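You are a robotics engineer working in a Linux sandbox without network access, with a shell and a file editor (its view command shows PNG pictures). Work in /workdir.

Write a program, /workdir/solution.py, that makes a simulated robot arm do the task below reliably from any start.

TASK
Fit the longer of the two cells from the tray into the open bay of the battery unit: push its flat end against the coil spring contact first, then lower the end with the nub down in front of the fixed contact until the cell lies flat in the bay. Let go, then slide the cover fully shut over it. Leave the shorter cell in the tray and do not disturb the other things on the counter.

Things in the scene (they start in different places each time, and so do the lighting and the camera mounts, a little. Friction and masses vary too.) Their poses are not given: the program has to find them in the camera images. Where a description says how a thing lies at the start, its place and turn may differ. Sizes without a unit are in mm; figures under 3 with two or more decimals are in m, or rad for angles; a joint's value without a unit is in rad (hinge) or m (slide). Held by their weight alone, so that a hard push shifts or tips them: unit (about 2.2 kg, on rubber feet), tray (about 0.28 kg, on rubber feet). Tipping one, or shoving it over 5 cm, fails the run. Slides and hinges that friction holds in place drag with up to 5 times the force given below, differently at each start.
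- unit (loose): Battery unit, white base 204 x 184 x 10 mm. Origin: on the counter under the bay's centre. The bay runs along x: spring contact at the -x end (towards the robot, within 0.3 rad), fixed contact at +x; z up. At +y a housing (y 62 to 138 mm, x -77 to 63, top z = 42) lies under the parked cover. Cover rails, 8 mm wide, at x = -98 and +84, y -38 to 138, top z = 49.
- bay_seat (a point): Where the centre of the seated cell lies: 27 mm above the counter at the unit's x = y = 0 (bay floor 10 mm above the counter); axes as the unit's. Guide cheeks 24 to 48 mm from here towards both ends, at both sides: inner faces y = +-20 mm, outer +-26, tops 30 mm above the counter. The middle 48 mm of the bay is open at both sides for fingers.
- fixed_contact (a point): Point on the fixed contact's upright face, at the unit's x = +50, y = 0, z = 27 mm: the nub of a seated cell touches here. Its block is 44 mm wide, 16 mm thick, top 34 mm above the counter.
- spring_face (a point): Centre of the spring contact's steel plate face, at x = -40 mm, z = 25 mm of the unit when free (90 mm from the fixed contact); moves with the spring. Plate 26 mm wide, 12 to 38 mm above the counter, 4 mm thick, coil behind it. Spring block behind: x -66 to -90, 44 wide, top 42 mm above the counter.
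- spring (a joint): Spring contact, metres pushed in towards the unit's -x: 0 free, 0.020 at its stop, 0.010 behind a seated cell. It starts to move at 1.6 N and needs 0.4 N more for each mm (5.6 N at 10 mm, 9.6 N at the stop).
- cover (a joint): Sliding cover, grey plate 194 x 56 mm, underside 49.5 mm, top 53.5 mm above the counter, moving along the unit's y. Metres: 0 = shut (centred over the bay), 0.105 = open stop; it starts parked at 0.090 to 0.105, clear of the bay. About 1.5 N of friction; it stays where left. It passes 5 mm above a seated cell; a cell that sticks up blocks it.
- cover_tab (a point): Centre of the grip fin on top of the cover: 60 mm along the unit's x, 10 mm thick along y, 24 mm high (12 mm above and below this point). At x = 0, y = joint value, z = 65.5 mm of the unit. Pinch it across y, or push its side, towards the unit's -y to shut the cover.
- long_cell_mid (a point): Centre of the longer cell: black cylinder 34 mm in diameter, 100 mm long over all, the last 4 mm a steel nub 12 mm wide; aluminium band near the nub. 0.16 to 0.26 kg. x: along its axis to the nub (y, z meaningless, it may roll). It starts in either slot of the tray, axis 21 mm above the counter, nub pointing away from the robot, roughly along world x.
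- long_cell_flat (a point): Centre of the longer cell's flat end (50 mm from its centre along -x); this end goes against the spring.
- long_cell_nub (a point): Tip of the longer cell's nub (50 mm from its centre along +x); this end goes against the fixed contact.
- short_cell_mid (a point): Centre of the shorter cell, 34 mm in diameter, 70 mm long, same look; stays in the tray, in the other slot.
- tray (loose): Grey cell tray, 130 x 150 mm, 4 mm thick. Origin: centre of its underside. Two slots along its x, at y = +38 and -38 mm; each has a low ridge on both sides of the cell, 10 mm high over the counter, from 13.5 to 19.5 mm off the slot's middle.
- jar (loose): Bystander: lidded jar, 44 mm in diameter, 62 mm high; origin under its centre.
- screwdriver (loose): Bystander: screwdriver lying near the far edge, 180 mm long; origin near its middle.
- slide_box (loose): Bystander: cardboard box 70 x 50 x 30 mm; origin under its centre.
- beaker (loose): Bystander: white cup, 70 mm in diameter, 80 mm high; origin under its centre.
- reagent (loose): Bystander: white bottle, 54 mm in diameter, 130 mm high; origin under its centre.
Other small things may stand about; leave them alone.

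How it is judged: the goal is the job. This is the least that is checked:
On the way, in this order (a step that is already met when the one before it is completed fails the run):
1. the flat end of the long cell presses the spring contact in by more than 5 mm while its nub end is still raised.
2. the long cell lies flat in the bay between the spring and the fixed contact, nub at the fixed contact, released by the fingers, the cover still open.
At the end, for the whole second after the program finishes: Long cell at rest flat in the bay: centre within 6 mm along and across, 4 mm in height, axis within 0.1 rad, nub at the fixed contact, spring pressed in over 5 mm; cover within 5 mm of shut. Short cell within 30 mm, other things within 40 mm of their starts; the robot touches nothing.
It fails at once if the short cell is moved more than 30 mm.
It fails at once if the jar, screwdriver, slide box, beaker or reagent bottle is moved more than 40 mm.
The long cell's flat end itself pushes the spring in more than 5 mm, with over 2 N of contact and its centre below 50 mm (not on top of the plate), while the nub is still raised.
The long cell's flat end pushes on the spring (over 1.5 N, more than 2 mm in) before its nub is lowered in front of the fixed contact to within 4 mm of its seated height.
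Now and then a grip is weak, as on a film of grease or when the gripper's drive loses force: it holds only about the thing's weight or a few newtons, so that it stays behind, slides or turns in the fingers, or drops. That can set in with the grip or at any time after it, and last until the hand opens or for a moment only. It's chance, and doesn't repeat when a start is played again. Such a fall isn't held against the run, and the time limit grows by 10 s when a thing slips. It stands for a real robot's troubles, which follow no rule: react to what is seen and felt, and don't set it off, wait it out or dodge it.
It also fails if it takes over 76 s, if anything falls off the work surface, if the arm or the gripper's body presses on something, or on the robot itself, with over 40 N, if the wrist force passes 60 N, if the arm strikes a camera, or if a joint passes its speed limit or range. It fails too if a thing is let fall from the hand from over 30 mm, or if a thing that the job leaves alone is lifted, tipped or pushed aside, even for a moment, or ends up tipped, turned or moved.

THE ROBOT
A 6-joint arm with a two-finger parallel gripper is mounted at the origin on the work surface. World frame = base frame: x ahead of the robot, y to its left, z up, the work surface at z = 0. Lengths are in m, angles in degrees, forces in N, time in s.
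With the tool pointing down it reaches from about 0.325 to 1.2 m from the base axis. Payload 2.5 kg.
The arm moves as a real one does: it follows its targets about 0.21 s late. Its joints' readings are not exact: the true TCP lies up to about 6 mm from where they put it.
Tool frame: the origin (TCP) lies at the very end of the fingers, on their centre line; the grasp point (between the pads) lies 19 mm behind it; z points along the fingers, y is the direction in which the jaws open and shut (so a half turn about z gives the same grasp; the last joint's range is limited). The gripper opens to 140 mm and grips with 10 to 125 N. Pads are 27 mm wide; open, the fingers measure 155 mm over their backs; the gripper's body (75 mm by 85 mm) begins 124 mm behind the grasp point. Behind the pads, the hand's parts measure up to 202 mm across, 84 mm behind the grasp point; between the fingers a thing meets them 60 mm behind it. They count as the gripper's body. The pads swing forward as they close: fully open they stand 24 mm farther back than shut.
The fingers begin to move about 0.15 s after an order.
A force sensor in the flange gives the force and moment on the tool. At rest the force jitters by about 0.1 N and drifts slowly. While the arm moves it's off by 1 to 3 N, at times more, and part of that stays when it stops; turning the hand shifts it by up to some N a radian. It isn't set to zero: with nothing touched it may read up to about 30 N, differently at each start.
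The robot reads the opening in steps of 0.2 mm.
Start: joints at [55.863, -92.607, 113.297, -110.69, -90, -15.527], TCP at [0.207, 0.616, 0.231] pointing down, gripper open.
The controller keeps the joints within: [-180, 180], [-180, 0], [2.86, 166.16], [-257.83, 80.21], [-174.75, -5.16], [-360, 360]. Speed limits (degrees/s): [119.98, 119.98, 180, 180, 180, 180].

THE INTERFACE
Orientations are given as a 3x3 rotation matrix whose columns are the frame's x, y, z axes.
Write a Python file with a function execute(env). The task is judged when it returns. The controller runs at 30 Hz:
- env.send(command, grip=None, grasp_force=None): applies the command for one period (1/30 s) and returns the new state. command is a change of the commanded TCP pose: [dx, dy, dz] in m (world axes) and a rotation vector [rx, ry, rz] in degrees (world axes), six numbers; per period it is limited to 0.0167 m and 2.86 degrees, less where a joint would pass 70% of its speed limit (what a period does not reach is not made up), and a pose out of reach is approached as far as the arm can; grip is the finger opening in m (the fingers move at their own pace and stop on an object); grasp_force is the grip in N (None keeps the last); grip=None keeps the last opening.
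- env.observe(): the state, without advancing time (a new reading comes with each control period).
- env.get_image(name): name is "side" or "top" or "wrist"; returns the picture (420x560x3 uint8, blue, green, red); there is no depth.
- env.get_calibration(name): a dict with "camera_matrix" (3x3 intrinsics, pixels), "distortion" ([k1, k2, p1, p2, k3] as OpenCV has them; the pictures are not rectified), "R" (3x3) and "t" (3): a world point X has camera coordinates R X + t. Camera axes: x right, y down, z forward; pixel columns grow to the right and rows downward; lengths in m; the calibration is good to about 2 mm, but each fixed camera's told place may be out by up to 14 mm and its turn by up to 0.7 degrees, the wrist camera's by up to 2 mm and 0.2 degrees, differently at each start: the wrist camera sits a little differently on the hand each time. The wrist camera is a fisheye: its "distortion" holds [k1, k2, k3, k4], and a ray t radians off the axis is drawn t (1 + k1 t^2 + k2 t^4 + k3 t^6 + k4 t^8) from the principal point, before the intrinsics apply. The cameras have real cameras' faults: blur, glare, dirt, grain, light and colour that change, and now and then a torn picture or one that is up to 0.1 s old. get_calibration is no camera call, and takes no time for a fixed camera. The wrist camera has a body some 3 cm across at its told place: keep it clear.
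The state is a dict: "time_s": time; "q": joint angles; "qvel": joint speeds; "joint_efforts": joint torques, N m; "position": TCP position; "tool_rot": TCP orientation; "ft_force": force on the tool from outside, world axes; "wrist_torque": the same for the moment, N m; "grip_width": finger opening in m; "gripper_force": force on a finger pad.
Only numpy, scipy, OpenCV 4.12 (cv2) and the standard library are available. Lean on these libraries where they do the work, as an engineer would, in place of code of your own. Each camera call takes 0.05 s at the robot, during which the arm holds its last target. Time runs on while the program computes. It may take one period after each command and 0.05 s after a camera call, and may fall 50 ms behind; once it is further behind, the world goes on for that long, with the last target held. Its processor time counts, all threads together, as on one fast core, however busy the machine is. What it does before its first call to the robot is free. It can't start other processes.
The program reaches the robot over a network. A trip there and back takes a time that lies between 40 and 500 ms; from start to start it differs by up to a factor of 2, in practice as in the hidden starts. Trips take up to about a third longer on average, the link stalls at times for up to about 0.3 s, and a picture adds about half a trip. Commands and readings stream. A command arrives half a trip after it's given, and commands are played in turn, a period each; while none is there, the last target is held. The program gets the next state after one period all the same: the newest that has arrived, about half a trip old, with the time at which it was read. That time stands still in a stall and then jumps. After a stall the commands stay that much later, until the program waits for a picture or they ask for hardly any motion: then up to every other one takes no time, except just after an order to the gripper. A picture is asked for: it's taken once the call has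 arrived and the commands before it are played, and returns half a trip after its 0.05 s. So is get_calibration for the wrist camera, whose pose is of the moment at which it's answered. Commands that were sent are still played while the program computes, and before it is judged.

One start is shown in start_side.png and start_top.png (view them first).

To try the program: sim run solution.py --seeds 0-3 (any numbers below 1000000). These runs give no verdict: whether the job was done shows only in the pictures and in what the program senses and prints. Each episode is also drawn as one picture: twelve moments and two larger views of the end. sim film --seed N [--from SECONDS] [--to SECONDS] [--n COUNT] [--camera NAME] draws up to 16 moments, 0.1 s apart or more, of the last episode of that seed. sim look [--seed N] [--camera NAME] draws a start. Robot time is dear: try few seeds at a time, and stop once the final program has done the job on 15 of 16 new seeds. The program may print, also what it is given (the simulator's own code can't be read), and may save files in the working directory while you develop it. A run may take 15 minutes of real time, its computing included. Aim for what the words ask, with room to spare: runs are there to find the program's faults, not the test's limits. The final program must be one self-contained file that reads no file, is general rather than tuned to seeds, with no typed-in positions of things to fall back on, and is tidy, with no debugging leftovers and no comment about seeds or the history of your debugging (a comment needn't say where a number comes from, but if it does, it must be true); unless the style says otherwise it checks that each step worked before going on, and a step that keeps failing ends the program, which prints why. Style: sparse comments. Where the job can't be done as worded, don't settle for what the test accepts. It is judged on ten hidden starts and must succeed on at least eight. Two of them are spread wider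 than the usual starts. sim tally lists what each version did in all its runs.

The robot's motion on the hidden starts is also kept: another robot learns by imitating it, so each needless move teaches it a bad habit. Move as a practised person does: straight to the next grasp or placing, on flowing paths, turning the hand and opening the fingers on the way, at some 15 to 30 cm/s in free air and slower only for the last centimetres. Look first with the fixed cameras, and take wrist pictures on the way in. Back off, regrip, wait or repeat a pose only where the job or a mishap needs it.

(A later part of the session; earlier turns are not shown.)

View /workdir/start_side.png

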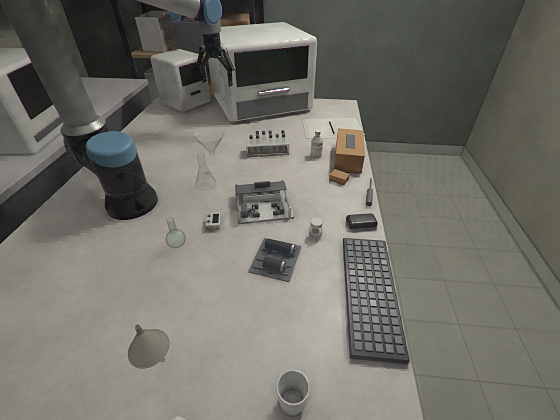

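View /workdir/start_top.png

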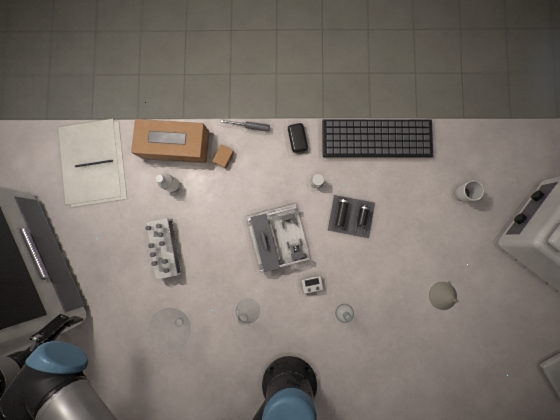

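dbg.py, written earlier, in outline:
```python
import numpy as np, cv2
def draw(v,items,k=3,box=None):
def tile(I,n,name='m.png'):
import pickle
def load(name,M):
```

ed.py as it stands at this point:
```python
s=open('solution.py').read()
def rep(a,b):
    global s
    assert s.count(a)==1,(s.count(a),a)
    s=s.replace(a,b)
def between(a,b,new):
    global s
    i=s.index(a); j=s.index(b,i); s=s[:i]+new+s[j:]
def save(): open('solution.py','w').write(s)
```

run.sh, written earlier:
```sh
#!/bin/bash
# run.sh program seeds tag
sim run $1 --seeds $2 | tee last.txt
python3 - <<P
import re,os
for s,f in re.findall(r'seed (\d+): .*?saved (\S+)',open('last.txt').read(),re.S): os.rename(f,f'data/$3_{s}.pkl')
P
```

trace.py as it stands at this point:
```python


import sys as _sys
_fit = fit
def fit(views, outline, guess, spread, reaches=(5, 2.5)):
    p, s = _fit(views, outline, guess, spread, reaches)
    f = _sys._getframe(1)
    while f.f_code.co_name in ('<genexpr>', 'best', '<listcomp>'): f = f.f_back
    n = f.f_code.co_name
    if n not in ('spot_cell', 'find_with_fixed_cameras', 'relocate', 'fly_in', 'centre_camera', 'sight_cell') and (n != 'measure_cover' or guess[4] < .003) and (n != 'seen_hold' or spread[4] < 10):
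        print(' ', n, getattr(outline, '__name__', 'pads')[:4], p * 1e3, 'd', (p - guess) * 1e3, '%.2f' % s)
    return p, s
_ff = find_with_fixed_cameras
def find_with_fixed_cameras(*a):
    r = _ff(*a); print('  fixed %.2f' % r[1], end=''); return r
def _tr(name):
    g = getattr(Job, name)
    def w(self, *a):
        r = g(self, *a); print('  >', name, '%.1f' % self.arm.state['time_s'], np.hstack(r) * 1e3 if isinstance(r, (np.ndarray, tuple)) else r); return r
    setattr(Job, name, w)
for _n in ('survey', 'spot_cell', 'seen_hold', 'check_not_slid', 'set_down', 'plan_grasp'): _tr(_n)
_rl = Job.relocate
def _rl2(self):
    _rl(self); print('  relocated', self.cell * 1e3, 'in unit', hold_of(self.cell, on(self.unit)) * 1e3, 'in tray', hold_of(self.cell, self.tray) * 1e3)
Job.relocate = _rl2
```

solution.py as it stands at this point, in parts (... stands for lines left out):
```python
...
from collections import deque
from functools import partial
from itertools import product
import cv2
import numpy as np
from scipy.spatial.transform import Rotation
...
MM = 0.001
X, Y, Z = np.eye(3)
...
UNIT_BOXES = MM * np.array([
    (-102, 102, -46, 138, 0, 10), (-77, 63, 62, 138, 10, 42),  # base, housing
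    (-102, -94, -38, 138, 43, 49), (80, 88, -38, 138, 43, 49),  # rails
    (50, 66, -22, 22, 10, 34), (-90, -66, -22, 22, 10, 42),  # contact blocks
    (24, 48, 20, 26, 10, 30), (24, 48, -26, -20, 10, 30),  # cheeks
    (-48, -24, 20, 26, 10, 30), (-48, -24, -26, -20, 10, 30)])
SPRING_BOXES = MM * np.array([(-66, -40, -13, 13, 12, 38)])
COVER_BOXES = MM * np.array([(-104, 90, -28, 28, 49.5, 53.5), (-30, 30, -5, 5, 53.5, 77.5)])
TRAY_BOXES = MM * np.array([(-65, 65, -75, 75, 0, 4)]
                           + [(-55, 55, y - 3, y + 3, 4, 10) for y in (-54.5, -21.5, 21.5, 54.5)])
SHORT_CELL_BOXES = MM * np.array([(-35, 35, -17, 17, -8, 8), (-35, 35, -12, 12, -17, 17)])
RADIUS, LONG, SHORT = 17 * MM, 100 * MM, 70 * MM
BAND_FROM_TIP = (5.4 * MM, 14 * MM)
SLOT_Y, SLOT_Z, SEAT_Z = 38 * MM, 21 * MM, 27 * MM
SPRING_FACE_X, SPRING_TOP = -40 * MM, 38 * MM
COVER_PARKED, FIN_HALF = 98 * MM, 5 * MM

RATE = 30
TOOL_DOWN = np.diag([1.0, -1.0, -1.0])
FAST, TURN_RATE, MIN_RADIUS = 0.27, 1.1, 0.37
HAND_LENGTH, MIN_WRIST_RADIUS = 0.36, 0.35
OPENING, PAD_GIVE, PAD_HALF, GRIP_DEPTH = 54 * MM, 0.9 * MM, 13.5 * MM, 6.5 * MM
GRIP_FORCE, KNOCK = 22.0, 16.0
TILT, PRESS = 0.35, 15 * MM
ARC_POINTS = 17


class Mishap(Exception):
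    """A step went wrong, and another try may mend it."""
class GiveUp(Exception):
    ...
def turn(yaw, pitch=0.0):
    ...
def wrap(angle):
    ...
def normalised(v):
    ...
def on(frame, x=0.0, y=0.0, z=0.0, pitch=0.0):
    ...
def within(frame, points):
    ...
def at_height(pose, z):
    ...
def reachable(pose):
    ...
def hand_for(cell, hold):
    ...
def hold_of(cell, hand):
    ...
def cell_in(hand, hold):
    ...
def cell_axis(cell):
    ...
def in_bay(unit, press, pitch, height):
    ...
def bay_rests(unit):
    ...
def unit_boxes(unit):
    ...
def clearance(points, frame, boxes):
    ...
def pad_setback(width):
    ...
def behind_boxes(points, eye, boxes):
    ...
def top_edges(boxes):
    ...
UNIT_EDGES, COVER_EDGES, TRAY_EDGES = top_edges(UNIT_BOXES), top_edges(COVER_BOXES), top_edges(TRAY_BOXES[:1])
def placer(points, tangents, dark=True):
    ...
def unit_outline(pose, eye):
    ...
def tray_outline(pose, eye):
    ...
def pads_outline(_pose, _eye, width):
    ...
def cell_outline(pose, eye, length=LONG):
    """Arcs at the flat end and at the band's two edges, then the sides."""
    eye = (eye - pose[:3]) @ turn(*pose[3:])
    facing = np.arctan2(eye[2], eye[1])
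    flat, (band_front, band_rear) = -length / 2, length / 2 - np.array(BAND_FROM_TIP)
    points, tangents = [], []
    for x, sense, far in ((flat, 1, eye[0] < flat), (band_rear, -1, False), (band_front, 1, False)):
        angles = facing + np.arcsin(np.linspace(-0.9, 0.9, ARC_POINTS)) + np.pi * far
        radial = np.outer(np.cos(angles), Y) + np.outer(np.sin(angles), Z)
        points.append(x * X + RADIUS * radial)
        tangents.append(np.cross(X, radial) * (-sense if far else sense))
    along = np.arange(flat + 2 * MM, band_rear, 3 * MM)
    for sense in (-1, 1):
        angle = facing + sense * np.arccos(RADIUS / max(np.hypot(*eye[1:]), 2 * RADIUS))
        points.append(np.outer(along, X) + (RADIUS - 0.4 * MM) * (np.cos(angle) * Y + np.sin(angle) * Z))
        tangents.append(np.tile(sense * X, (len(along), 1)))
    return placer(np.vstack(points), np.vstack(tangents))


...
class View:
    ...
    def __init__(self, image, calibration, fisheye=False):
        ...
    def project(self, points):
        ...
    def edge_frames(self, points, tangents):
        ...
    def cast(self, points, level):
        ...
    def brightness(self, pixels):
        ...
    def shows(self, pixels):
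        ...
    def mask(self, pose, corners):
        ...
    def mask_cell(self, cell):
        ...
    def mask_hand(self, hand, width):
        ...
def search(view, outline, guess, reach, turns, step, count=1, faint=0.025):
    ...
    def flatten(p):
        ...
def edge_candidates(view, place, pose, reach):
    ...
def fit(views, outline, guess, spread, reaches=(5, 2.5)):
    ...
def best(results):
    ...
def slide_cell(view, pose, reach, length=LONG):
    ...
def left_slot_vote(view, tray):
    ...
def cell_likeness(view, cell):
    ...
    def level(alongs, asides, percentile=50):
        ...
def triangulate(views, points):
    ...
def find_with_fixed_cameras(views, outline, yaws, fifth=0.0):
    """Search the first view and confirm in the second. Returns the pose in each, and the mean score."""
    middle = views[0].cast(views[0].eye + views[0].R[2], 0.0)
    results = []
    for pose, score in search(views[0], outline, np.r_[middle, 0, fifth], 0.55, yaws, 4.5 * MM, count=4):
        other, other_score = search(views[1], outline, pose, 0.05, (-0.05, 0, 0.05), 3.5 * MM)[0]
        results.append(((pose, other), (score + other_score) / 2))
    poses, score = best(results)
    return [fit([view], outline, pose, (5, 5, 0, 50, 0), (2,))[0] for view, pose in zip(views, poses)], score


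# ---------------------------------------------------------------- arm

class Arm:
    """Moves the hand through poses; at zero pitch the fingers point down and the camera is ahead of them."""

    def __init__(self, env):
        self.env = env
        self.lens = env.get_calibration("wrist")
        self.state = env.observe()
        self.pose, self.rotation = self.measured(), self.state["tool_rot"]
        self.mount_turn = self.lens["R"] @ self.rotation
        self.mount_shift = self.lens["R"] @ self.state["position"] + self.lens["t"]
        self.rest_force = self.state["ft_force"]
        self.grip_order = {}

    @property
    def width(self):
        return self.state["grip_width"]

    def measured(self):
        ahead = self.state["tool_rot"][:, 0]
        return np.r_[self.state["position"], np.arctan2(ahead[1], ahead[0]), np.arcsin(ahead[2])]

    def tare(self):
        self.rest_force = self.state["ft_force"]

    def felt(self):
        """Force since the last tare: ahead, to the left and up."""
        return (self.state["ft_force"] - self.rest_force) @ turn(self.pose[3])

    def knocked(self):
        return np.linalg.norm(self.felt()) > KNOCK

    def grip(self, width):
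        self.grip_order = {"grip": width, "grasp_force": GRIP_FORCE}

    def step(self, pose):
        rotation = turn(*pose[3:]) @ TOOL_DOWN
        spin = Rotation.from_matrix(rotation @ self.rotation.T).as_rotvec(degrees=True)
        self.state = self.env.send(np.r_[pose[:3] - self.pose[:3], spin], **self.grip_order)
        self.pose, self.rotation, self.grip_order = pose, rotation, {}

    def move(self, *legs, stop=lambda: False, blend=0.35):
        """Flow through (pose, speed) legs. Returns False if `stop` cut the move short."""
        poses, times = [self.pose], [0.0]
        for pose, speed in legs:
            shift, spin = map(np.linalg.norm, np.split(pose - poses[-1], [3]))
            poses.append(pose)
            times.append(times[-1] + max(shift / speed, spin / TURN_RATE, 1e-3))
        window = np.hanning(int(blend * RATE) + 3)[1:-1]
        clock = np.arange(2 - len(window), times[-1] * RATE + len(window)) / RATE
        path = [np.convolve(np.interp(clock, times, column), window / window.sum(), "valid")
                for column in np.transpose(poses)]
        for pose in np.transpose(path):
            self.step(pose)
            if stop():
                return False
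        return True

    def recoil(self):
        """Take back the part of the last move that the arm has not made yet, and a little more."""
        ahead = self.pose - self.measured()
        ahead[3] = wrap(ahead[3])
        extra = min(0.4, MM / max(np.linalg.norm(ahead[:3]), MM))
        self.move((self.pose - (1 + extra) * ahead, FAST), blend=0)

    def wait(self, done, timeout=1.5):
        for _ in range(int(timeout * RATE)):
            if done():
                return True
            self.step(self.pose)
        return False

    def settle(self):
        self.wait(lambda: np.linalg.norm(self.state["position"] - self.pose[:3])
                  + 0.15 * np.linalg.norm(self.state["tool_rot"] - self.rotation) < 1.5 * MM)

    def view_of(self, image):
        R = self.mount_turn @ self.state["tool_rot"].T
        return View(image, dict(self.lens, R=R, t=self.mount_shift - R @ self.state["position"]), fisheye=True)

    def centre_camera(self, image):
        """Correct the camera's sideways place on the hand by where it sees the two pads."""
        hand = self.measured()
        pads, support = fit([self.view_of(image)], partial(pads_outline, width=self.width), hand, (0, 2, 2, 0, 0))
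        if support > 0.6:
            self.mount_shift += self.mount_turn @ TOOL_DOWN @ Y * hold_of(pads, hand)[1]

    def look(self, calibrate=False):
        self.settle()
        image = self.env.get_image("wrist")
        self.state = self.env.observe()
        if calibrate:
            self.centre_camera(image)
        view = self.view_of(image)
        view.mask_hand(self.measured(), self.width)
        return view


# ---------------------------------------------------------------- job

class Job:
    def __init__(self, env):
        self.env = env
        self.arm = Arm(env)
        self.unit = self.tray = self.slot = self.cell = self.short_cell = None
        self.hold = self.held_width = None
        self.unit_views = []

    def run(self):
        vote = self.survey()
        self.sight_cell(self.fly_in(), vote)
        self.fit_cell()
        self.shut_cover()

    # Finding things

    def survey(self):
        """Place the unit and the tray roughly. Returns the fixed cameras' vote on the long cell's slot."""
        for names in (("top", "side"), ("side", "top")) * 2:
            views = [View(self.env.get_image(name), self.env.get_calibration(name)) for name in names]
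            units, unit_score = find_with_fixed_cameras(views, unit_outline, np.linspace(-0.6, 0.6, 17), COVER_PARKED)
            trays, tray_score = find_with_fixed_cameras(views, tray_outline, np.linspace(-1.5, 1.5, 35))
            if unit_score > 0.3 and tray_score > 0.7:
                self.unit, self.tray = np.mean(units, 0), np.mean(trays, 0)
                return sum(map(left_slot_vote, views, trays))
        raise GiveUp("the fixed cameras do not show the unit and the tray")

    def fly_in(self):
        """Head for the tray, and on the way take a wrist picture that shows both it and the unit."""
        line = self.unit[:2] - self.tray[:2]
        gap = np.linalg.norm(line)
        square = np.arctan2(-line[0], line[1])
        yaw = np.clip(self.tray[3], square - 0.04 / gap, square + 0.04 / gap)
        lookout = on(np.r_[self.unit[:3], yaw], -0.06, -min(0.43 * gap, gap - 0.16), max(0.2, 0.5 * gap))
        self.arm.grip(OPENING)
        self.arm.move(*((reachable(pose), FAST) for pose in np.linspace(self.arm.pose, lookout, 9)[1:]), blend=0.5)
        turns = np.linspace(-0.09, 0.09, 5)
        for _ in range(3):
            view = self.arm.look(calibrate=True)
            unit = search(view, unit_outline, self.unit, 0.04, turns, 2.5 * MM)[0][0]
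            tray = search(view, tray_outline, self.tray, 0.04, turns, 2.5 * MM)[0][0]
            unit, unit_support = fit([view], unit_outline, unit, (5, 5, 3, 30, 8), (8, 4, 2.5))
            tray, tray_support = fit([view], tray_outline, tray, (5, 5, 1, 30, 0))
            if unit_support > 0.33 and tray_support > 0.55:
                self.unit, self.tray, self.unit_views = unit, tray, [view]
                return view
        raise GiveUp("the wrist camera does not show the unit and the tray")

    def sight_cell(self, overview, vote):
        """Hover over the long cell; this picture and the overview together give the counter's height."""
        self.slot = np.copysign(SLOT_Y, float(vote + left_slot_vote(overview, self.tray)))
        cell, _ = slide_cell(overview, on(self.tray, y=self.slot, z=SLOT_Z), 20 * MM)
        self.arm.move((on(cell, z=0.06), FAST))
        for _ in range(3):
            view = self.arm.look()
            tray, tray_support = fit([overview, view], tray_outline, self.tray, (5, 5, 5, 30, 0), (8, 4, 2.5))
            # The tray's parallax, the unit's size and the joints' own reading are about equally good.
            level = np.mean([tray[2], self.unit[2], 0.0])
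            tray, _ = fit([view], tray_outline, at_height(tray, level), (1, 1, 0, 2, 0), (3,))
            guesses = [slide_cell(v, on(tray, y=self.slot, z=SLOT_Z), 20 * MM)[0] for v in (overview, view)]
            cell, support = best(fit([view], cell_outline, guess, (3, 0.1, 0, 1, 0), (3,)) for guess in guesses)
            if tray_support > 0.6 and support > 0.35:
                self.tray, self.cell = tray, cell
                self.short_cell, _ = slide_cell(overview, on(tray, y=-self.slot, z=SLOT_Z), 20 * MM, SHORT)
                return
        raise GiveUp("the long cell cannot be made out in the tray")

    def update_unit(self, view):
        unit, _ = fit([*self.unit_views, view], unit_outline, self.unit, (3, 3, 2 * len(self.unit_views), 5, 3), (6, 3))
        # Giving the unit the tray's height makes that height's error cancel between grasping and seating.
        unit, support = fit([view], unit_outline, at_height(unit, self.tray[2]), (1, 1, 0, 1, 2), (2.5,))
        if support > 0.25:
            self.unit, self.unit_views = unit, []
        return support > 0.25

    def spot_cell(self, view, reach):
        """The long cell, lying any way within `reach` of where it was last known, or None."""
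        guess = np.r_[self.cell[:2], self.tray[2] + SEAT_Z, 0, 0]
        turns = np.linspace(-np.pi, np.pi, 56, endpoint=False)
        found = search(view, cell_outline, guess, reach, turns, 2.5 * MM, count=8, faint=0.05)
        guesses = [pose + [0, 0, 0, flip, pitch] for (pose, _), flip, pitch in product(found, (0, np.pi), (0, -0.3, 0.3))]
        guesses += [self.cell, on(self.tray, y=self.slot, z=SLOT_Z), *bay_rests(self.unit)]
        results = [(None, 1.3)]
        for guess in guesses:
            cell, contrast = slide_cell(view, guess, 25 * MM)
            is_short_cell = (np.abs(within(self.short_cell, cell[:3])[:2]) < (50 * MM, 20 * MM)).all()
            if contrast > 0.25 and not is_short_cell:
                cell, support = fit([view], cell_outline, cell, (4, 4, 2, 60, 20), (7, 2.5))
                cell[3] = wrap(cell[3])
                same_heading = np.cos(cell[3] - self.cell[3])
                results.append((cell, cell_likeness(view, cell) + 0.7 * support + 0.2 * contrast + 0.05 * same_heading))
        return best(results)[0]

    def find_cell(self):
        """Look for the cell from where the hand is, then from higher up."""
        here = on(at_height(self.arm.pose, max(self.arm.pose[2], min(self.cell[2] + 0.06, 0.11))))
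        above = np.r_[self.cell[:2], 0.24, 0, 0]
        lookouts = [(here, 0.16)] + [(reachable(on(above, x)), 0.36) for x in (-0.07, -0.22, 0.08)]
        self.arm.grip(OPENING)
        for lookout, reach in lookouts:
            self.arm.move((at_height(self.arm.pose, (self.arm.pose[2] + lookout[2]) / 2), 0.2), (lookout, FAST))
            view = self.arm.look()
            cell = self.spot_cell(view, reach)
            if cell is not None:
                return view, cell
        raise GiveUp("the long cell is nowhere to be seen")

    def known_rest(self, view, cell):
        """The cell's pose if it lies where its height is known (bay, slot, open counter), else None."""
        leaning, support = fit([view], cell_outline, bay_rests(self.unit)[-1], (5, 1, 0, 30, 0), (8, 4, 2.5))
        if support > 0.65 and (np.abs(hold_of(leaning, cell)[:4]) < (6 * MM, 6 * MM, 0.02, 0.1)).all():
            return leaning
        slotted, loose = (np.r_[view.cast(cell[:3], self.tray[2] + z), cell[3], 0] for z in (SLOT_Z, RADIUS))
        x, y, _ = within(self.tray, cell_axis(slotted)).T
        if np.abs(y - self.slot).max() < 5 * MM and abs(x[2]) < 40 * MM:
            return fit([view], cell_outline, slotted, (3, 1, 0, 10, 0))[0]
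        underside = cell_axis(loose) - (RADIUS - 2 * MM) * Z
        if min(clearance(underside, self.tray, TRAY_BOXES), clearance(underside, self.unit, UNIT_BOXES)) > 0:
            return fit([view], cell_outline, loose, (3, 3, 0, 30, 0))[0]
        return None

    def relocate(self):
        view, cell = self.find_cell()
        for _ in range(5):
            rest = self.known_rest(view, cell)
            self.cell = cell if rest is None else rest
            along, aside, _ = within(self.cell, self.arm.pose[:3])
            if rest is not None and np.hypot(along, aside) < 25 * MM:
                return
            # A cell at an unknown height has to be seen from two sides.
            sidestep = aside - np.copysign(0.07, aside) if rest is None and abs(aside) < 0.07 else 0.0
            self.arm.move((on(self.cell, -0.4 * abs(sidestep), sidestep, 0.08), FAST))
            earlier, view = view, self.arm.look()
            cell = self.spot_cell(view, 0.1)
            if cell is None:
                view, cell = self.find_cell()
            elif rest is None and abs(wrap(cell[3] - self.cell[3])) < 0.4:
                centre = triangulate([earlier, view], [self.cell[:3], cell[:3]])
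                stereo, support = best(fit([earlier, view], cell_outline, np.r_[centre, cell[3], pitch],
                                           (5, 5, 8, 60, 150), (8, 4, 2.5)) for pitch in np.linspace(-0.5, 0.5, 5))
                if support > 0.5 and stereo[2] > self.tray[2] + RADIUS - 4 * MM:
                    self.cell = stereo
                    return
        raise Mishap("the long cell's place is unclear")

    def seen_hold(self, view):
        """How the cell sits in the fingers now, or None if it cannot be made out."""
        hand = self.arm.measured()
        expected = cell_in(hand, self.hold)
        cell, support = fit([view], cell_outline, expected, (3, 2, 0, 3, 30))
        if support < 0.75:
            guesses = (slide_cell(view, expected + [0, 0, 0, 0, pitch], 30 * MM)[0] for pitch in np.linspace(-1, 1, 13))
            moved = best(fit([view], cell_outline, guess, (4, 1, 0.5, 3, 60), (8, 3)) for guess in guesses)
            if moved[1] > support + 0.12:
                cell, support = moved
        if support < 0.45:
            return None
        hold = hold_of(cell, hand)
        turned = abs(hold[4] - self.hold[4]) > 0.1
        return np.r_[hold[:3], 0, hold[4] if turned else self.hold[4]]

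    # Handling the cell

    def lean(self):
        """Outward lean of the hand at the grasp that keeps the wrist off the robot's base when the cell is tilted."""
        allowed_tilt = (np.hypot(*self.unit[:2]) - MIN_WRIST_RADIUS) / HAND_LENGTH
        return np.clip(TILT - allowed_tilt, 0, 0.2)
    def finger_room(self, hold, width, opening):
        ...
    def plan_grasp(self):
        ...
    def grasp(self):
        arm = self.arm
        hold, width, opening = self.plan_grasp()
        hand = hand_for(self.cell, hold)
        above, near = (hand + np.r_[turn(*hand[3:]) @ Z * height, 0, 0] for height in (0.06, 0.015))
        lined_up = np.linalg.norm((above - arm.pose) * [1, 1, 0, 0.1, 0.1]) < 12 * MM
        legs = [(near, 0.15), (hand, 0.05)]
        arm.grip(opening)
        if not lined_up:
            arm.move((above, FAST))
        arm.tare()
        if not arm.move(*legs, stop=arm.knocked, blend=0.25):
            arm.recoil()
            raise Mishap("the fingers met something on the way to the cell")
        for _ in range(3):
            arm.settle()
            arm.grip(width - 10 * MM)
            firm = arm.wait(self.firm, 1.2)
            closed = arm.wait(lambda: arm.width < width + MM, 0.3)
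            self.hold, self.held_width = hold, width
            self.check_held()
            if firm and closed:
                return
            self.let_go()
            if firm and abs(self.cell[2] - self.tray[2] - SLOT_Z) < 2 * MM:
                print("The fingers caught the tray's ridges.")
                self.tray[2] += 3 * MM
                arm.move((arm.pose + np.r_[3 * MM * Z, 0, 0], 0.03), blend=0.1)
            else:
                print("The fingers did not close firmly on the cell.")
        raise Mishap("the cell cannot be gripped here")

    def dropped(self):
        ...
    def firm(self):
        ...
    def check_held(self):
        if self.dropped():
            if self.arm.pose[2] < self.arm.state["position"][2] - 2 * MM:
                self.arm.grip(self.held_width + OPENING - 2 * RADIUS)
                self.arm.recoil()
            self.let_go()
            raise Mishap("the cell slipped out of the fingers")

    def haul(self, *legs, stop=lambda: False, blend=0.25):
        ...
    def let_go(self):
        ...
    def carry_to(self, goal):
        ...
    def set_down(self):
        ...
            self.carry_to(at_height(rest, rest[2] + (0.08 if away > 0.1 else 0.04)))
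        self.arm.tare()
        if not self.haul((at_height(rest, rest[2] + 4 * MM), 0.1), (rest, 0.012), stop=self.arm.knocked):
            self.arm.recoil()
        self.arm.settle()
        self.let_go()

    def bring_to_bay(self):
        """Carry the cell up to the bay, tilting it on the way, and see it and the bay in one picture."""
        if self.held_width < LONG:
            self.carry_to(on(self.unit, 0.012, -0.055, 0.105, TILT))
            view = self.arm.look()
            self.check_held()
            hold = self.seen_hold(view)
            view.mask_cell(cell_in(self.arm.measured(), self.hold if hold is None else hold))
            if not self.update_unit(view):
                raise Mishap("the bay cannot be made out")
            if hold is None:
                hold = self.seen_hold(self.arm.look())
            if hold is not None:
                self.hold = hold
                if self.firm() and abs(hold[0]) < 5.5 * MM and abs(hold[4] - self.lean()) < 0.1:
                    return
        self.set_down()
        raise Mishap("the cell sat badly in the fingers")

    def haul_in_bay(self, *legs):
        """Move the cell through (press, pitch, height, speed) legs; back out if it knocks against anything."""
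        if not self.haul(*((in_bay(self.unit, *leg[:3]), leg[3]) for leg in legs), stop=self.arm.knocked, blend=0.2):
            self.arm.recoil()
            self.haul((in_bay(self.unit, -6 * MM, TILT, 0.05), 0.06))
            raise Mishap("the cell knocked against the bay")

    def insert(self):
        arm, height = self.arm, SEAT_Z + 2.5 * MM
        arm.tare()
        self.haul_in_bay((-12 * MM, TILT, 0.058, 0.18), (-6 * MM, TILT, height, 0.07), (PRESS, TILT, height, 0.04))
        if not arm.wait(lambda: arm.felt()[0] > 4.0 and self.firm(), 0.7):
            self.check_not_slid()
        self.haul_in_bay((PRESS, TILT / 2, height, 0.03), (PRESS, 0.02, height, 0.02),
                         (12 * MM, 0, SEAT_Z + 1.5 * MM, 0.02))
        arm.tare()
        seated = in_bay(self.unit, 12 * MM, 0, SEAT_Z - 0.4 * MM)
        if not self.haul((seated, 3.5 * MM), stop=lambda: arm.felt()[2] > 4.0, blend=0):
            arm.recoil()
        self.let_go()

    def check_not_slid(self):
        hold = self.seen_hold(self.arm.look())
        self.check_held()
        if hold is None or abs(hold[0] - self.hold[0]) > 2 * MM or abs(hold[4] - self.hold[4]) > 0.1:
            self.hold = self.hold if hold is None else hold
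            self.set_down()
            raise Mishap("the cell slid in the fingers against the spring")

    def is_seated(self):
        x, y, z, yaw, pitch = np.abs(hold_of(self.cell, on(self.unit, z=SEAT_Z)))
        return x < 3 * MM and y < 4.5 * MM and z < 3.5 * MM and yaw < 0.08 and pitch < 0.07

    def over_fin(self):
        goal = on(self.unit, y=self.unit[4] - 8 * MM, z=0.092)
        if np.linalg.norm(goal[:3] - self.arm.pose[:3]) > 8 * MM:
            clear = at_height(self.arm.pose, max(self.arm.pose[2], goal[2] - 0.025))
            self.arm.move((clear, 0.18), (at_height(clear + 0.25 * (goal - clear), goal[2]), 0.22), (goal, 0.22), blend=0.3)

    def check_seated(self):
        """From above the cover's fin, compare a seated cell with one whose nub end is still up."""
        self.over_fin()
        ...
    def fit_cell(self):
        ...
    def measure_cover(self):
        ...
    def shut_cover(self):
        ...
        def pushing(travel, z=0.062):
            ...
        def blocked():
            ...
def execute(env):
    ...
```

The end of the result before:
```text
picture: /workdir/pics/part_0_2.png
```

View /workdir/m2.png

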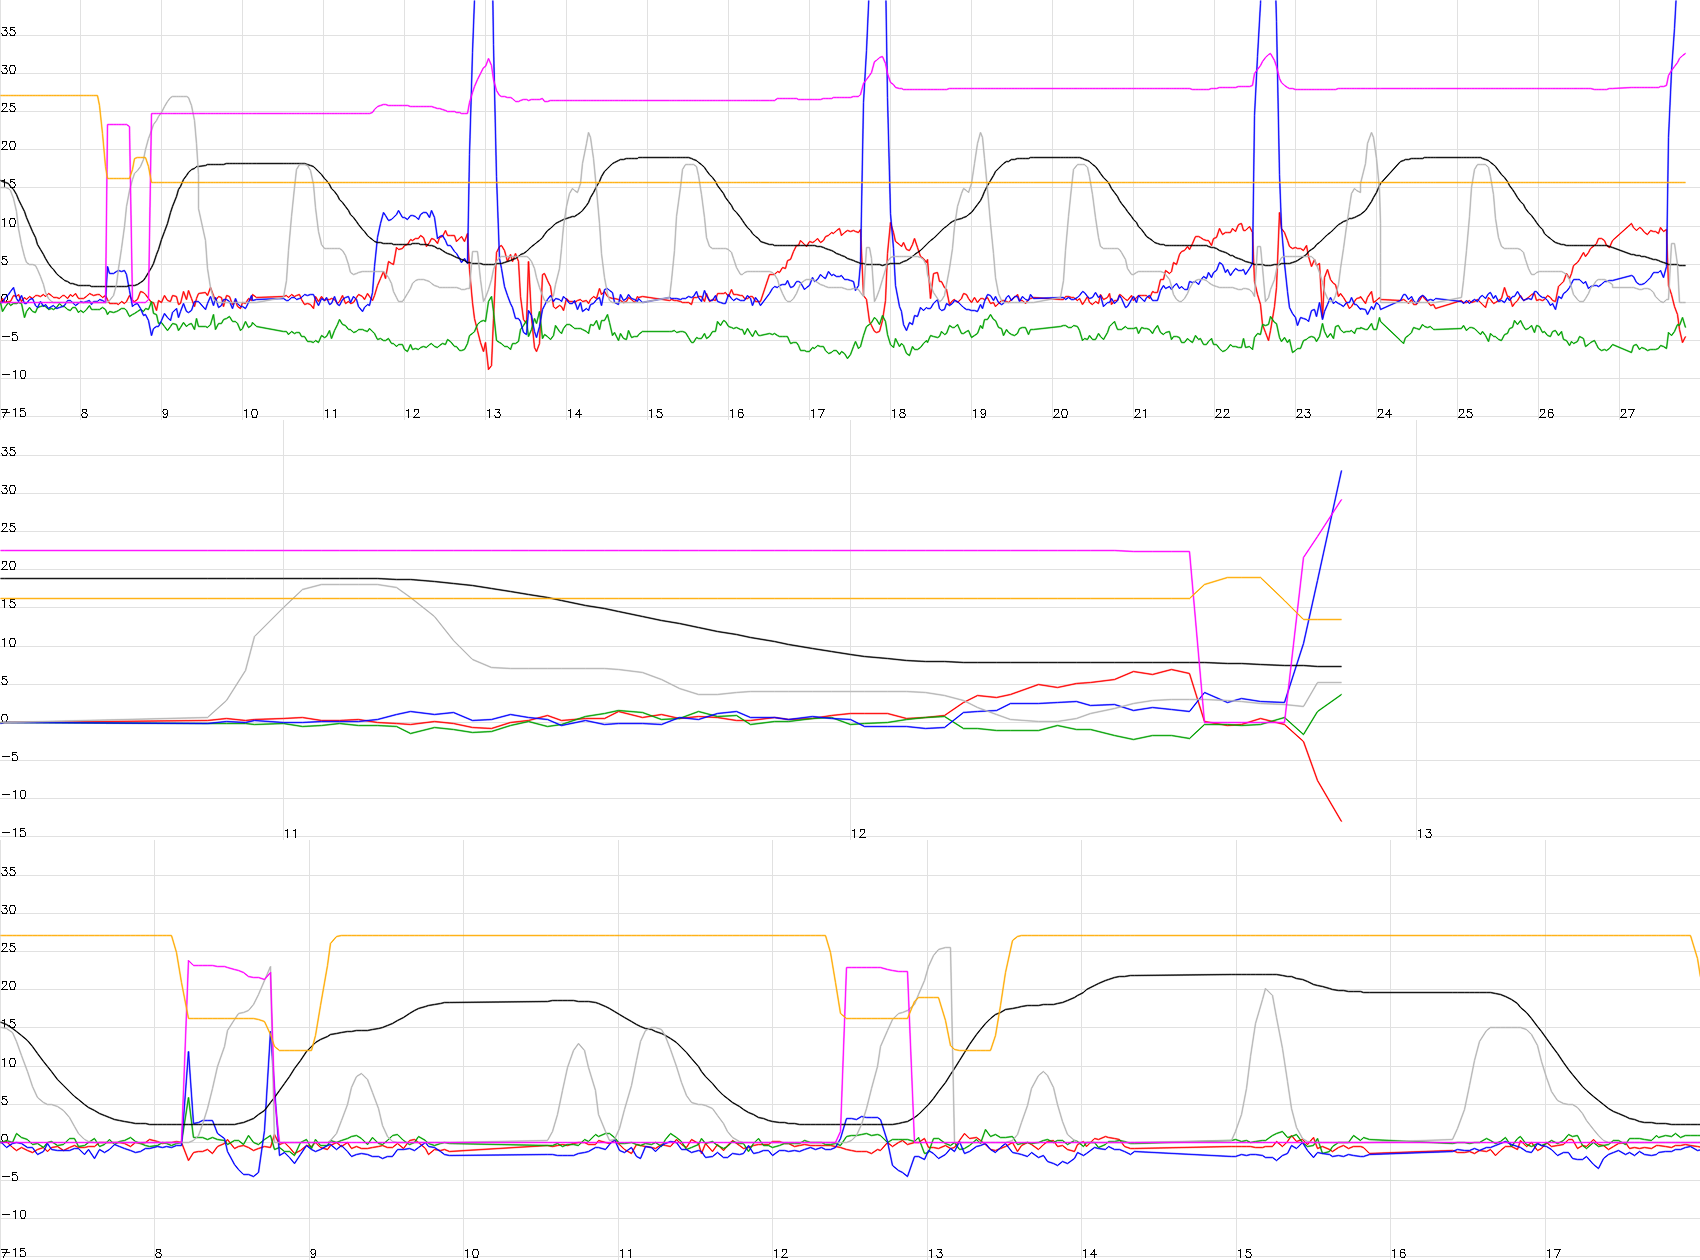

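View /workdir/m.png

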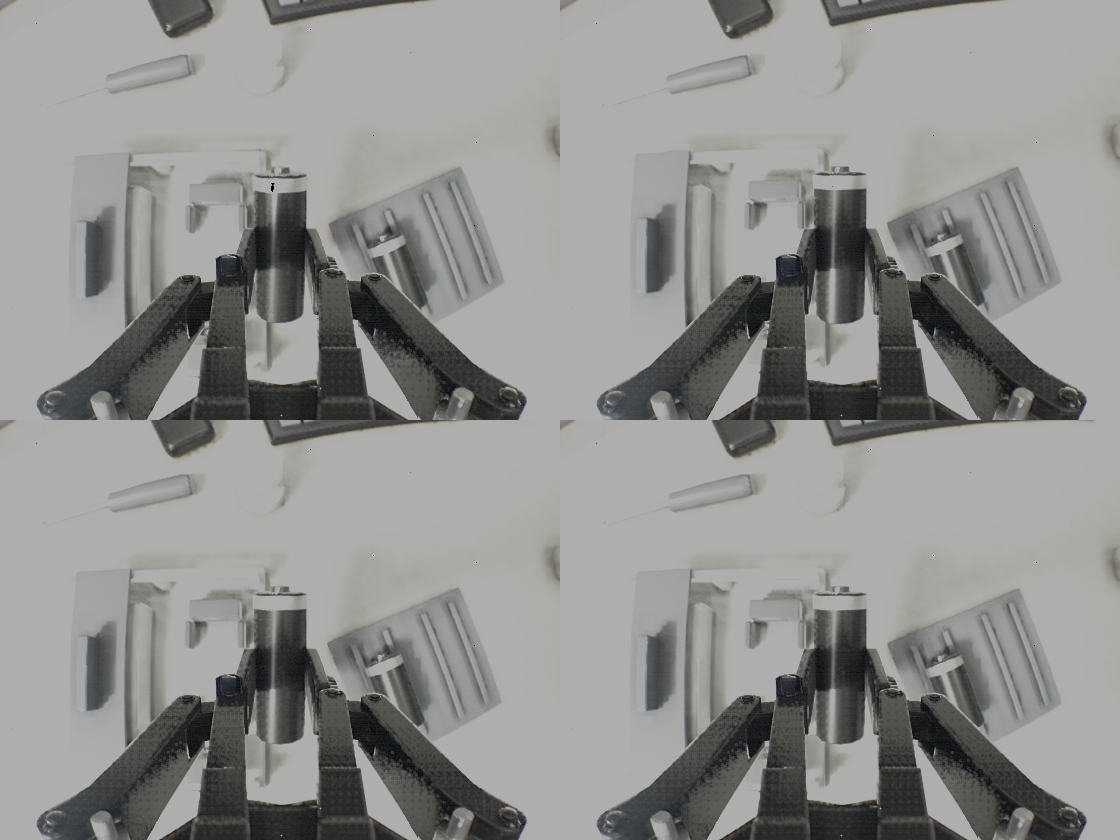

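```bash
cd /workdir; cat > t11.py <<'E'
import solution as S
from solution import *; from dbg import *
import glob,os
for f in sorted(glob.glob('data/[a-h]_*.pkl')):
    n=os.path.basename(f)[:-4]; log,V=load(n,S)
    for v in V[2:]:
        if v.s['gripper_force']>5:
            g=[l[2] for a,l in zip(log,log[1:]) if l[2]['time_s']<v.s['time_s'] and a[2]['gripper_force']<5<l[2]['gripper_force']][-1]
            depth=.021-.0032-g['position'][2]
            c,s=fit([v],cell_outline,cell_in(v.hand,np.array([0,0,.0065,0,0])),(4,2,6,3,0),(9,4,2.5))
            h=hold_of(c,v.hand)*1e3
            print(n.ljust(6),h[:3],'%.2f'%s,'true depth %.1f err %.1f width %.2f'%(depth*1e3,h[2]-depth*1e3,v.s['grip_width']*1e3))
E
python3 t11.py
```

```text
a_0    [0.29 0.33 8.78] 0.86 true depth 10.0 err -1.2 width 32.24
a_1    [0.02 1.94 7.55] 0.86 true depth 8.9 err -1.3 width 31.99
a_2    [-0.13  0.09  6.36] 0.89 true depth 8.4 err -2.0 width 31.99
b_100  [0.02 0.76 8.38] 0.95 true depth 10.4 err -2.0 width 32.49
b_100  [-0.37  0.87  6.46] 0.74 true depth 10.4 err -3.9 width 32.49
b_115  [-0.3   0.76  8.1 ] 0.96 true depth 10.7 err -2.6 width 32.74
b_123  [-0.24  0.72  7.76] 0.88 true depth 8.5 err -0.8 width 32.49
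b_132  [ 0.12 -0.13  9.56] 0.91 true depth 10.6 err -1.0 width 32.49
c_108  [-0.4   1.01  4.91] 0.90 true depth 7.9 err -3.0 width 32.49
c_127  [-0.59  1.5   5.1 ] 0.97 true depth 8.1 err -3.0 width 32.49
c_3    [-0.67  0.37  4.57] 0.91 true depth 7.5 err -2.9 width 32.49
c_4    [-0.29  0.64  4.53] 0.93 true depth 8.0 err -3.5 width 32.49
c_5    [ 0.17 -0.09  8.98] 0.86 true depth 10.8 err -1.8 width 32.74
c_6    [0.15 0.1  6.05] 0.97 true depth 6.2 err -0.1 width 32.49
f_0    [ 0.03  0.34 -4.23] 0.89 true depth -5.0 err 0.8 width 31.50
f_0    [2.58 0.51 1.46] 0.81 true depth -5.0 err 6.5 width 31.50
f_0    [2.21 0.46 1.03] 0.82 true depth -5.0 err 6.0 width 31.50
f_0    [2.21 0.48 1.02] 0.82 true depth -5.0 err 6.0 width 31.50
f_1    [-0.21  1.87  4.87] 0.85 true depth 6.1 err -1.2 width 32.49
f_2    [-0.81  0.11  3.28] 0.92 true depth 5.3 err -2.0 width 32.49
f_4    [-0.65  0.66  4.08] 0.92 true depth 7.3 err -3.3 width 32.49
f_4    [-0.02  0.67  0.43] 0.94 true depth 7.9 err -7.5 width 32.49
```

```bash
cd /workdir; python3 - <<'E'
from ed import *
rep('GRIP_FORCE, KNOCK = 22.0, 16.0','GRIP_FORCE, KNOCK = 16.0, 15.0  # gripped like this, a jammed cell slides before the wrist is overloaded')
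rep('BAND_FROM_TIP = (5.4 * MM, 14 * MM)','BAND_FROM_TIP, RIM_ROUNDING = (5.4 * MM, 14 * MM), 0.6 * MM')
rep('= -length / 2, length / 2 - np.array','= RIM_ROUNDING - length / 2, length / 2 - np.array')
between('    def seen_hold','    # Handling','''    def hold_is_kept(self, view):
        """Measure how the cell sits in the fingers. Returns False if it has slid or turned in them."""
        hand = self.arm.measured()
        expected = cell_in(hand, self.hold)
        guesses = expected, slide_cell(view, expected, 30 * MM)[0]
        cell, support = best(fit([view], cell_outline, guess, (4, 2, 6, 3, 0), (9, 4, 2.5)) for guess in guesses)
        if support < 0.65 or not -13 * MM < hold_of(cell, expected)[2] < 4 * MM:
            guesses = (slide_cell(view, expected + [0, 0, 0, 0, pitch], 30 * MM)[0] for pitch in np.linspace(-1, 1, 13))
            turned = best(fit([view], cell_outline, guess, (4, 1, 0, 3, 60), (8, 3)) for guess in guesses)
            if turned[1] > support - 0.1:
                cell, support = turned
        if support < 0.4:
            return False
        change = (hold_of(cell, hand) - self.hold) * [1, 1, 1, 0, 1]
        kept = abs(change[0]) < 3 * MM and abs(change[2]) < 4.5 * MM and abs(change[4]) < 0.09
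        # Depth and pitch are seen less well than the grasp gave them.
        self.hold = self.hold + change * ([1, 1, 0.3, 0, 0] if kept else 1)
        return kept

''')
rep('''        here = on(at_height(self.arm.pose, max(self.arm.pose[2], min(self.cell[2] + 0.06, 0.11))))''',
'''        here = on(at_height(self.arm.pose, max(self.arm.pose[2], 0.085)))''')
rep('''            if rest is not None and np.hypot(along, aside) < 25 * MM:
                return''','''            may_roll = self.cell[2] < self.tray[2] + RADIUS + MM
            if rest is not None and np.hypot(along, aside) < (0.012 if may_roll else 0.06):
                return''')
between('        lined_up =','            arm.recoil()\n            raise Mishap("the fingers met','''        legs = [(near, 0.15), (hand, 0.05)]
        arm.grip(opening)
        if abs(hand[3] - arm.pose[3]) > 0.5:
            arm.move((above, FAST))  # a long turn shifts the force reading, so tare after it
        elif np.linalg.norm((above - arm.pose) * [1, 1, 0, 0.1, 0.1]) > 12 * MM:
            legs.insert(0, (above, 0.2))
        arm.tare()
        if not arm.move(*legs, stop=arm.knocked, blend=0.25):
''')
between('    def bring_to_bay','    def is_seated','''    def bring_to_bay(self):
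        """Carry the cell up to the bay, tilting it on the way, and see it and the bay in one picture."""
        if self.held_width < LONG and abs(self.hold[0]) < 6 * MM:
            self.carry_to(on(self.unit, 0.012, -0.055, 0.105, TILT))
            view = self.arm.look()
            self.check_held()
            kept = self.hold_is_kept(view)
            view.mask_cell(cell_in(self.arm.measured(), self.hold))
            if not self.update_unit(view):
                raise Mishap("the bay cannot be made out")
            if kept and self.firm():
                return
        self.set_down()
        raise Mishap("the cell needs a fresh grip")

    def press_spring(self):
        """Bring the flat end down in front of the spring and push it in. Returns whether that worked."""
        arm, bay = self.arm, partial(in_bay, self.unit)
        arm.tare()
        if not self.haul((bay(-12 * MM, TILT, 0.058), 0.18), (bay(-6 * MM, TILT, PRESS_Z), 0.07),
                         (bay(PRESS, TILT, PRESS_Z), 0.04), stop=arm.knocked, blend=0.2):
            return False
        return arm.wait(lambda: arm.felt()[0] > 4.0, 0.7) or self.hold_is_kept(arm.look())

    def lower_nub(self):
        """Swing the nub end down until the cell meets the floor. Returns whether that worked."""
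        arm, bay = self.arm, partial(in_bay, self.unit)
        spring = []

        def troubled():
            spring.append(arm.felt()[0])
            nub_up = arm.measured()[4] + self.hold[4] > 0.1
            spring_lost = len(spring) > 4 and max(spring[-2:]) < np.median(spring[-12:-2]) - 2.5
            return arm.knocked() or nub_up and (spring_lost or not self.firm())

        if not self.haul((bay(PRESS, TILT / 2, PRESS_Z), 0.03), (bay(PRESS, 0.02, PRESS_Z), 0.02),
                         (bay(12 * MM, 0, SEAT_Z + 1.5 * MM), 0.015), stop=troubled, blend=0.2):
            return False
        arm.tare()
        if not self.haul((bay(12 * MM, 0, SEAT_Z - 0.5 * MM), 3.5 * MM), stop=lambda: arm.felt()[2] > 4.0, blend=0):
            arm.recoil()
        return True

    def insert(self):
        if self.press_spring() and self.lower_nub():
            self.let_go()
            return
        self.arm.recoil()
        self.haul((in_bay(self.unit, PRESS / 2, TILT, PRESS_Z + 5 * MM), 0.05))
        view = self.arm.look()
        self.check_held()
        self.hold_is_kept(view)
        self.set_down()
        raise Mishap("the cell slid or caught on its way into the bay")

''')
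save()
E
sed -i "s/'seen_hold', 'check_not_slid'/'hold_is_kept', 'press_spring', 'lower_nub'/; s/'sight_cell') and/'sight_cell', 'hold_is_kept', 'known_rest') and/; s/ else r); return r/ else r, self.hold * 1e3 if name == 'hold_is_kept' else ''); return r/" trace.py
echo '{"14230":["carry_to",1,6],"36309":["carry_to",32,6],"40965":["lower_nub",2,4],"17718":["press_spring",30,3],"75363":["lower_nub",19,30]}' > modes.json
cat solution.py trace.py inj.py rec.py > fault.py; ./run.sh fault.py 0,1,2,6,5 g
```

```text
seed 0: stopped at 17.55 s: the program stopped with an error, or used up its computing time (17.55 s, 0.95 s of it while the program computed)
  peaks (forces smoothed over 0.04 s; joint_speed as a share of its limit): {'wrist_N': 3.61, 'joint_speed': 0.41}
  printed:
    Traceback (most recent call last):
      File "/workdir/fault.py", line 973, in execute
        try: _execute(r)
             ~~~~~~~~^^^
      File "/workdir/fault.py", line 906, in execute
        Job(env).run()
        ~~~~~~~~~~~~^^
      File "/workdir/fault.py", line 507, in run
        self.fit_cell()
        ~~~~~~~~~~~~~^^
      File "/workdir/fault.py", line 857, in fit_cell
        self.insert()
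        ~~~~~~~~~~~^^
      File "/workdir/fault.py", line 818, in insert
        if self.press_spring() and self.lower_nub():
           ~~~~~~~~~~~~~~~~~^^
      File "/workdir/fault.py", line 928, in w
        r = g(self, *a); print('  >', name, '%.1f' % self.arm.state['time_s'], np.hstack(r) * 1e3 if isinstance(r, (np.ndarray, tuple)) else r, self.hold * 1e3 if name == 'hold_is_kept' else ''); return r
      File "/workdir/fault.py", line 793, in press_spring
        if not self.haul((bay(-12 * MM, TILT, 0.058), 0.18), (bay(-6 * MM, TILT, PRESS_Z), 0.07),
                                                                                 ^^^^^^^
    NameError: name 'PRESS_Z' is not defined. Did you mean: 'PRESS'?
      MODE ['carry_to', 1, 6]
      fixed 0.42  fixed 0.86  > survey 0.1 -1.1633196 
      > plan_grasp 6.7 [ 0.   0.   6.5  0.   0.  34.  54. ] 
      > hold_is_kept 10.4 False [ 0.3  0.1 -3.   0.  -0. ]
      update_unit unit [ 573.9   -2.5   -5.9 -290.1   99.3] d [ 0.1 -0.3  1.5  1.4 -0. ] 0.59
      update_unit unit [ 574.5   -3.2   -4.  -289.1   99.1] d [ 0.6 -0.7 -0.   1.  -0.1] 0.56
      > set_down 12.3 None 
    At 12.3 s: the cell needs a fresh grip.
      > spot_cell 13.7 [ 582.5   -5.2   28.2 -292.2  230.7] 
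      relocated [ 585.3   -6.1   36.8 -292.5  280. ] in unit [ 11.2   0.4  40.8  -3.4 280. ] in tray [  79.8  174.8   40.8 -387.2  280. ]
      > plan_grasp 13.7 [ 0.   0.   6.5  0.   0.  34.  54. ] 
      > hold_is_kept 17.5 True [0.5 0.1 6.1 0.  0. ]
      update_unit unit [ 574.5   -3.4   -4.  -287.2   99. ] d [ 0.  -0.2 -0.   1.9 -0.2] 0.59
      update_unit unit [ 574.5   -3.4   -4.  -287.2   99. ] d [ 0. -0. -0.  0.  0.] 0.59
    saved data/r_14230.pkl
seed 1: stopped at 16.57 s: the program stopped with an error, or used up its computing time (16.57 s, 1.23 s of it while the program computed)
  peaks (forces smoothed over 0.04 s; joint_speed as a share of its limit): {'wrist_N': 13.62, 'joint_speed': 0.34}
  printed:
    Traceback (most recent call last):
      File "/workdir/fault.py", line 973, in execute
        try: _execute(r)
             ~~~~~~~~^^^
      File "/workdir/fault.py", line 906, in execute
        Job(env).run()
        ~~~~~~~~~~~~^^
      File "/workdir/fault.py", line 507, in run
        self.fit_cell()
        ~~~~~~~~~~~~~^^
      File "/workdir/fault.py", line 857, in fit_cell
        self.insert()
        ~~~~~~~~~~~^^
      File "/workdir/fault.py", line 818, in insert
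        if self.press_spring() and self.lower_nub():
           ~~~~~~~~~~~~~~~~~^^
      File "/workdir/fault.py", line 928, in w
        r = g(self, *a); print('  >', name, '%.1f' % self.arm.state['time_s'], np.hstack(r) * 1e3 if isinstance(r, (np.ndarray, tuple)) else r, self.hold * 1e3 if name == 'hold_is_kept' else ''); return r
      File "/workdir/fault.py", line 793, in press_spring
        if not self.haul((bay(-12 * MM, TILT, 0.058), 0.18), (bay(-6 * MM, TILT, PRESS_Z), 0.07),
                                                                                 ^^^^^^^
    NameError: name 'PRESS_Z' is not defined. Did you mean: 'PRESS'?
      MODE ['carry_to', 32, 6]
      fixed 0.45  fixed 0.98  > survey 0.1 0.9630789 
      > plan_grasp 6.7 [ 0.   0.   6.5  0.   0.  34.  54. ] 
    At 10.1 s: the cell slipped out of the fingers.
      > spot_cell 11.4 [629.4  59.3  18.6 256.4  42.7] 
      > spot_cell 12.8 [627.8  58.9  14.  255.8  19.2] 
      relocated [627.5  58.8  14.1 255.4   0. ] in unit [-10.6 -60.7  18.2 -11.9   0. ] in tray [-19.1 291.9  17.  444.4   0. ]
      > plan_grasp 12.8 [ 0.   0.   6.5  0.   0.  34.  42. ] 
      > hold_is_kept 16.5 True [-0.2 -0.3  6.2  0.   0. ]
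      update_unit unit [621.9 118.   -3.6 267.7  97.2] d [ 0.3 -2.2  0.5  0.4  0.2] 0.66
      update_unit unit [621.8 117.2  -2.9 269.   97. ] d [-0.1 -0.8 -0.   1.3 -0.1] 0.76
    saved data/r_36309.pkl
seed 2: stopped at 10.97 s: the program stopped with an error, or used up its computing time (10.97 s, 0.54 s of it while the program computed)
  peaks (forces smoothed over 0.04 s; joint_speed as a share of its limit): {'wrist_N': 3.51, 'joint_speed': 0.27}
  printed:
    Traceback (most recent call last):
      File "/workdir/fault.py", line 973, in execute
        try: _execute(r)
             ~~~~~~~~^^^
      File "/workdir/fault.py", line 906, in execute
        Job(env).run()
        ~~~~~~~~~~~~^^
      File "/workdir/fault.py", line 507, in run
        self.fit_cell()
        ~~~~~~~~~~~~~^^
      File "/workdir/fault.py", line 857, in fit_cell
        self.insert()
        ~~~~~~~~~~~^^
      File "/workdir/fault.py", line 818, in insert
        if self.press_spring() and self.lower_nub():
           ~~~~~~~~~~~~~~~~~^^
      File "/workdir/fault.py", line 928, in w
        r = g(self, *a); print('  >', name, '%.1f' % self.arm.state['time_s'], np.hstack(r) * 1e3 if isinstance(r, (np.ndarray, tuple)) else r, self.hold * 1e3 if name == 'hold_is_kept' else ''); return r
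      File "/workdir/fault.py", line 793, in press_spring
        if not self.haul((bay(-12 * MM, TILT, 0.058), 0.18), (bay(-6 * MM, TILT, PRESS_Z), 0.07),
                                                                                 ^^^^^^^
    NameError: name 'PRESS_Z' is not defined. Did you mean: 'PRESS'?
      MODE ['lower_nub', 2, 4]
      fixed 0.51  fixed 0.97  > survey 0.1 -0.7659368 
      > plan_grasp 7.0 [ 0.   0.   6.5  0.   0.  34.  54. ] 
      > hold_is_kept 10.9 True [-0.4 -0.2  5.9  0.   0. ]
      update_unit unit [ 596.7   38.6   -4.3 -246.6   99.7] d [ 0.2  0.1  0.1  1.7 -0.2] 0.69
      update_unit unit [ 596.2   39.1   -2.  -245.3   98.2] d [-0.5  0.5 -0.   1.4 -1.5] 0.65
    saved data/r_40965.pkl
seed 6: stopped at 11.28 s: the program stopped with an error, or used up its computing time (11.28 s, 0.54 s of it while the program computed)
  peaks (forces smoothed over 0.04 s; joint_speed as a share of its limit): {'wrist_N': 3.6, 'joint_speed': 0.36}
  printed:
    Traceback (most recent call last):
      File "/workdir/fault.py", line 973, in execute
        try: _execute(r)
             ~~~~~~~~^^^
      File "/workdir/fault.py", line 906, in execute
        Job(env).run()
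        ~~~~~~~~~~~~^^
      File "/workdir/fault.py", line 507, in run
        self.fit_cell()
        ~~~~~~~~~~~~~^^
      File "/workdir/fault.py", line 857, in fit_cell
        self.insert()
        ~~~~~~~~~~~^^
      File "/workdir/fault.py", line 818, in insert
        if self.press_spring() and self.lower_nub():
           ~~~~~~~~~~~~~~~~~^^
      File "/workdir/fault.py", line 928, in w
        r = g(self, *a); print('  >', name, '%.1f' % self.arm.state['time_s'], np.hstack(r) * 1e3 if isinstance(r, (np.ndarray, tuple)) else r, self.hold * 1e3 if name == 'hold_is_kept' else ''); return r
      File "/workdir/fault.py", line 793, in press_spring
        if not self.haul((bay(-12 * MM, TILT, 0.058), 0.18), (bay(-6 * MM, TILT, PRESS_Z), 0.07),
                                                                                 ^^^^^^^
    NameError: name 'PRESS_Z' is not defined. Did you mean: 'PRESS'?
      MODE ['press_spring', 30, 3]
      fixed 0.45  fixed 0.96  > survey 0.1 -0.75953305 
      > plan_grasp 7.2 [ 0.   0.   6.5  0.   0.  34.  54. ] 
      > hold_is_kept 11.2 True [ 0.3 -0.1  6.6  0.   0. ]
      update_unit unit [612.6  61.2  -2.3 -76.4  98.5] d [ 0.5 -0.1  2.9 -1.2 -0.8] 0.68
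      update_unit unit [612.6  61.4  -2.5 -77.   98.6] d [ 0.   0.2  0.  -0.6  0.1] 0.70
    saved data/r_17718.pkl
seed 5: stopped at 12.22 s: the program stopped with an error, or used up its computing time (12.22 s, 0.47 s of it while the program computed)
  peaks (forces smoothed over 0.04 s; joint_speed as a share of its limit): {'wrist_N': 2.97, 'joint_speed': 0.31}
  printed:
    Traceback (most recent call last):
      File "/workdir/fault.py", line 973, in execute
        try: _execute(r)
             ~~~~~~~~^^^
      File "/workdir/fault.py", line 906, in execute
        Job(env).run()
        ~~~~~~~~~~~~^^
      File "/workdir/fault.py", line 507, in run
        self.fit_cell()
        ~~~~~~~~~~~~~^^
      File "/workdir/fault.py", line 857, in fit_cell
        self.insert()
        ~~~~~~~~~~~^^
      File "/workdir/fault.py", line 818, in insert
        if self.press_spring() and self.lower_nub():
           ~~~~~~~~~~~~~~~~~^^
      File "/workdir/fault.py", line 928, in w
        r = g(self, *a); print('  >', name, '%.1f' % self.arm.state['time_s'], np.hstack(r) * 1e3 if isinstance(r, (np.ndarray, tuple)) else r, self.hold * 1e3 if name == 'hold_is_kept' else ''); return r
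      File "/workdir/fault.py", line 793, in press_spring
        if not self.haul((bay(-12 * MM, TILT, 0.058), 0.18), (bay(-6 * MM, TILT, PRESS_Z), 0.07),
                                                                                 ^^^^^^^
    NameError: name 'PRESS_Z' is not defined. Did you mean: 'PRESS'?
      MODE ['lower_nub', 19, 30]
      fixed 0.48  fixed 0.93  > survey 0.1 -1.1773607 
      > plan_grasp 7.5 [ 0.   0.   6.5  0.   0.  34.  54. ] 
      > hold_is_kept 12.1 True [ 0.2 -0.2  6.8  0.   0. ]
      update_unit unit [ 571.1  100.8   -6.  -131.9   99.2] d [ 0.5 -2.7  3.8  2.2 -0.8] 0.68
      update_unit unit [ 571.5  100.5   -5.8 -130.1   98.8] d [ 0.4 -0.3 -0.   1.7 -0.4] 0.75
    saved data/r_75363.pkl
seed 0 drawn, picture: /workdir/pics/film_25_0.png
seed 1 drawn, picture: /workdir/pics/film_25_1.png
seed 2 drawn, picture: /workdir/pics/film_25_2.png
seed 5 drawn, picture: /workdir/pics/film_25_5.png
seed 6 drawn, picture: /workdir/pics/film_25_6.png
5 run
```

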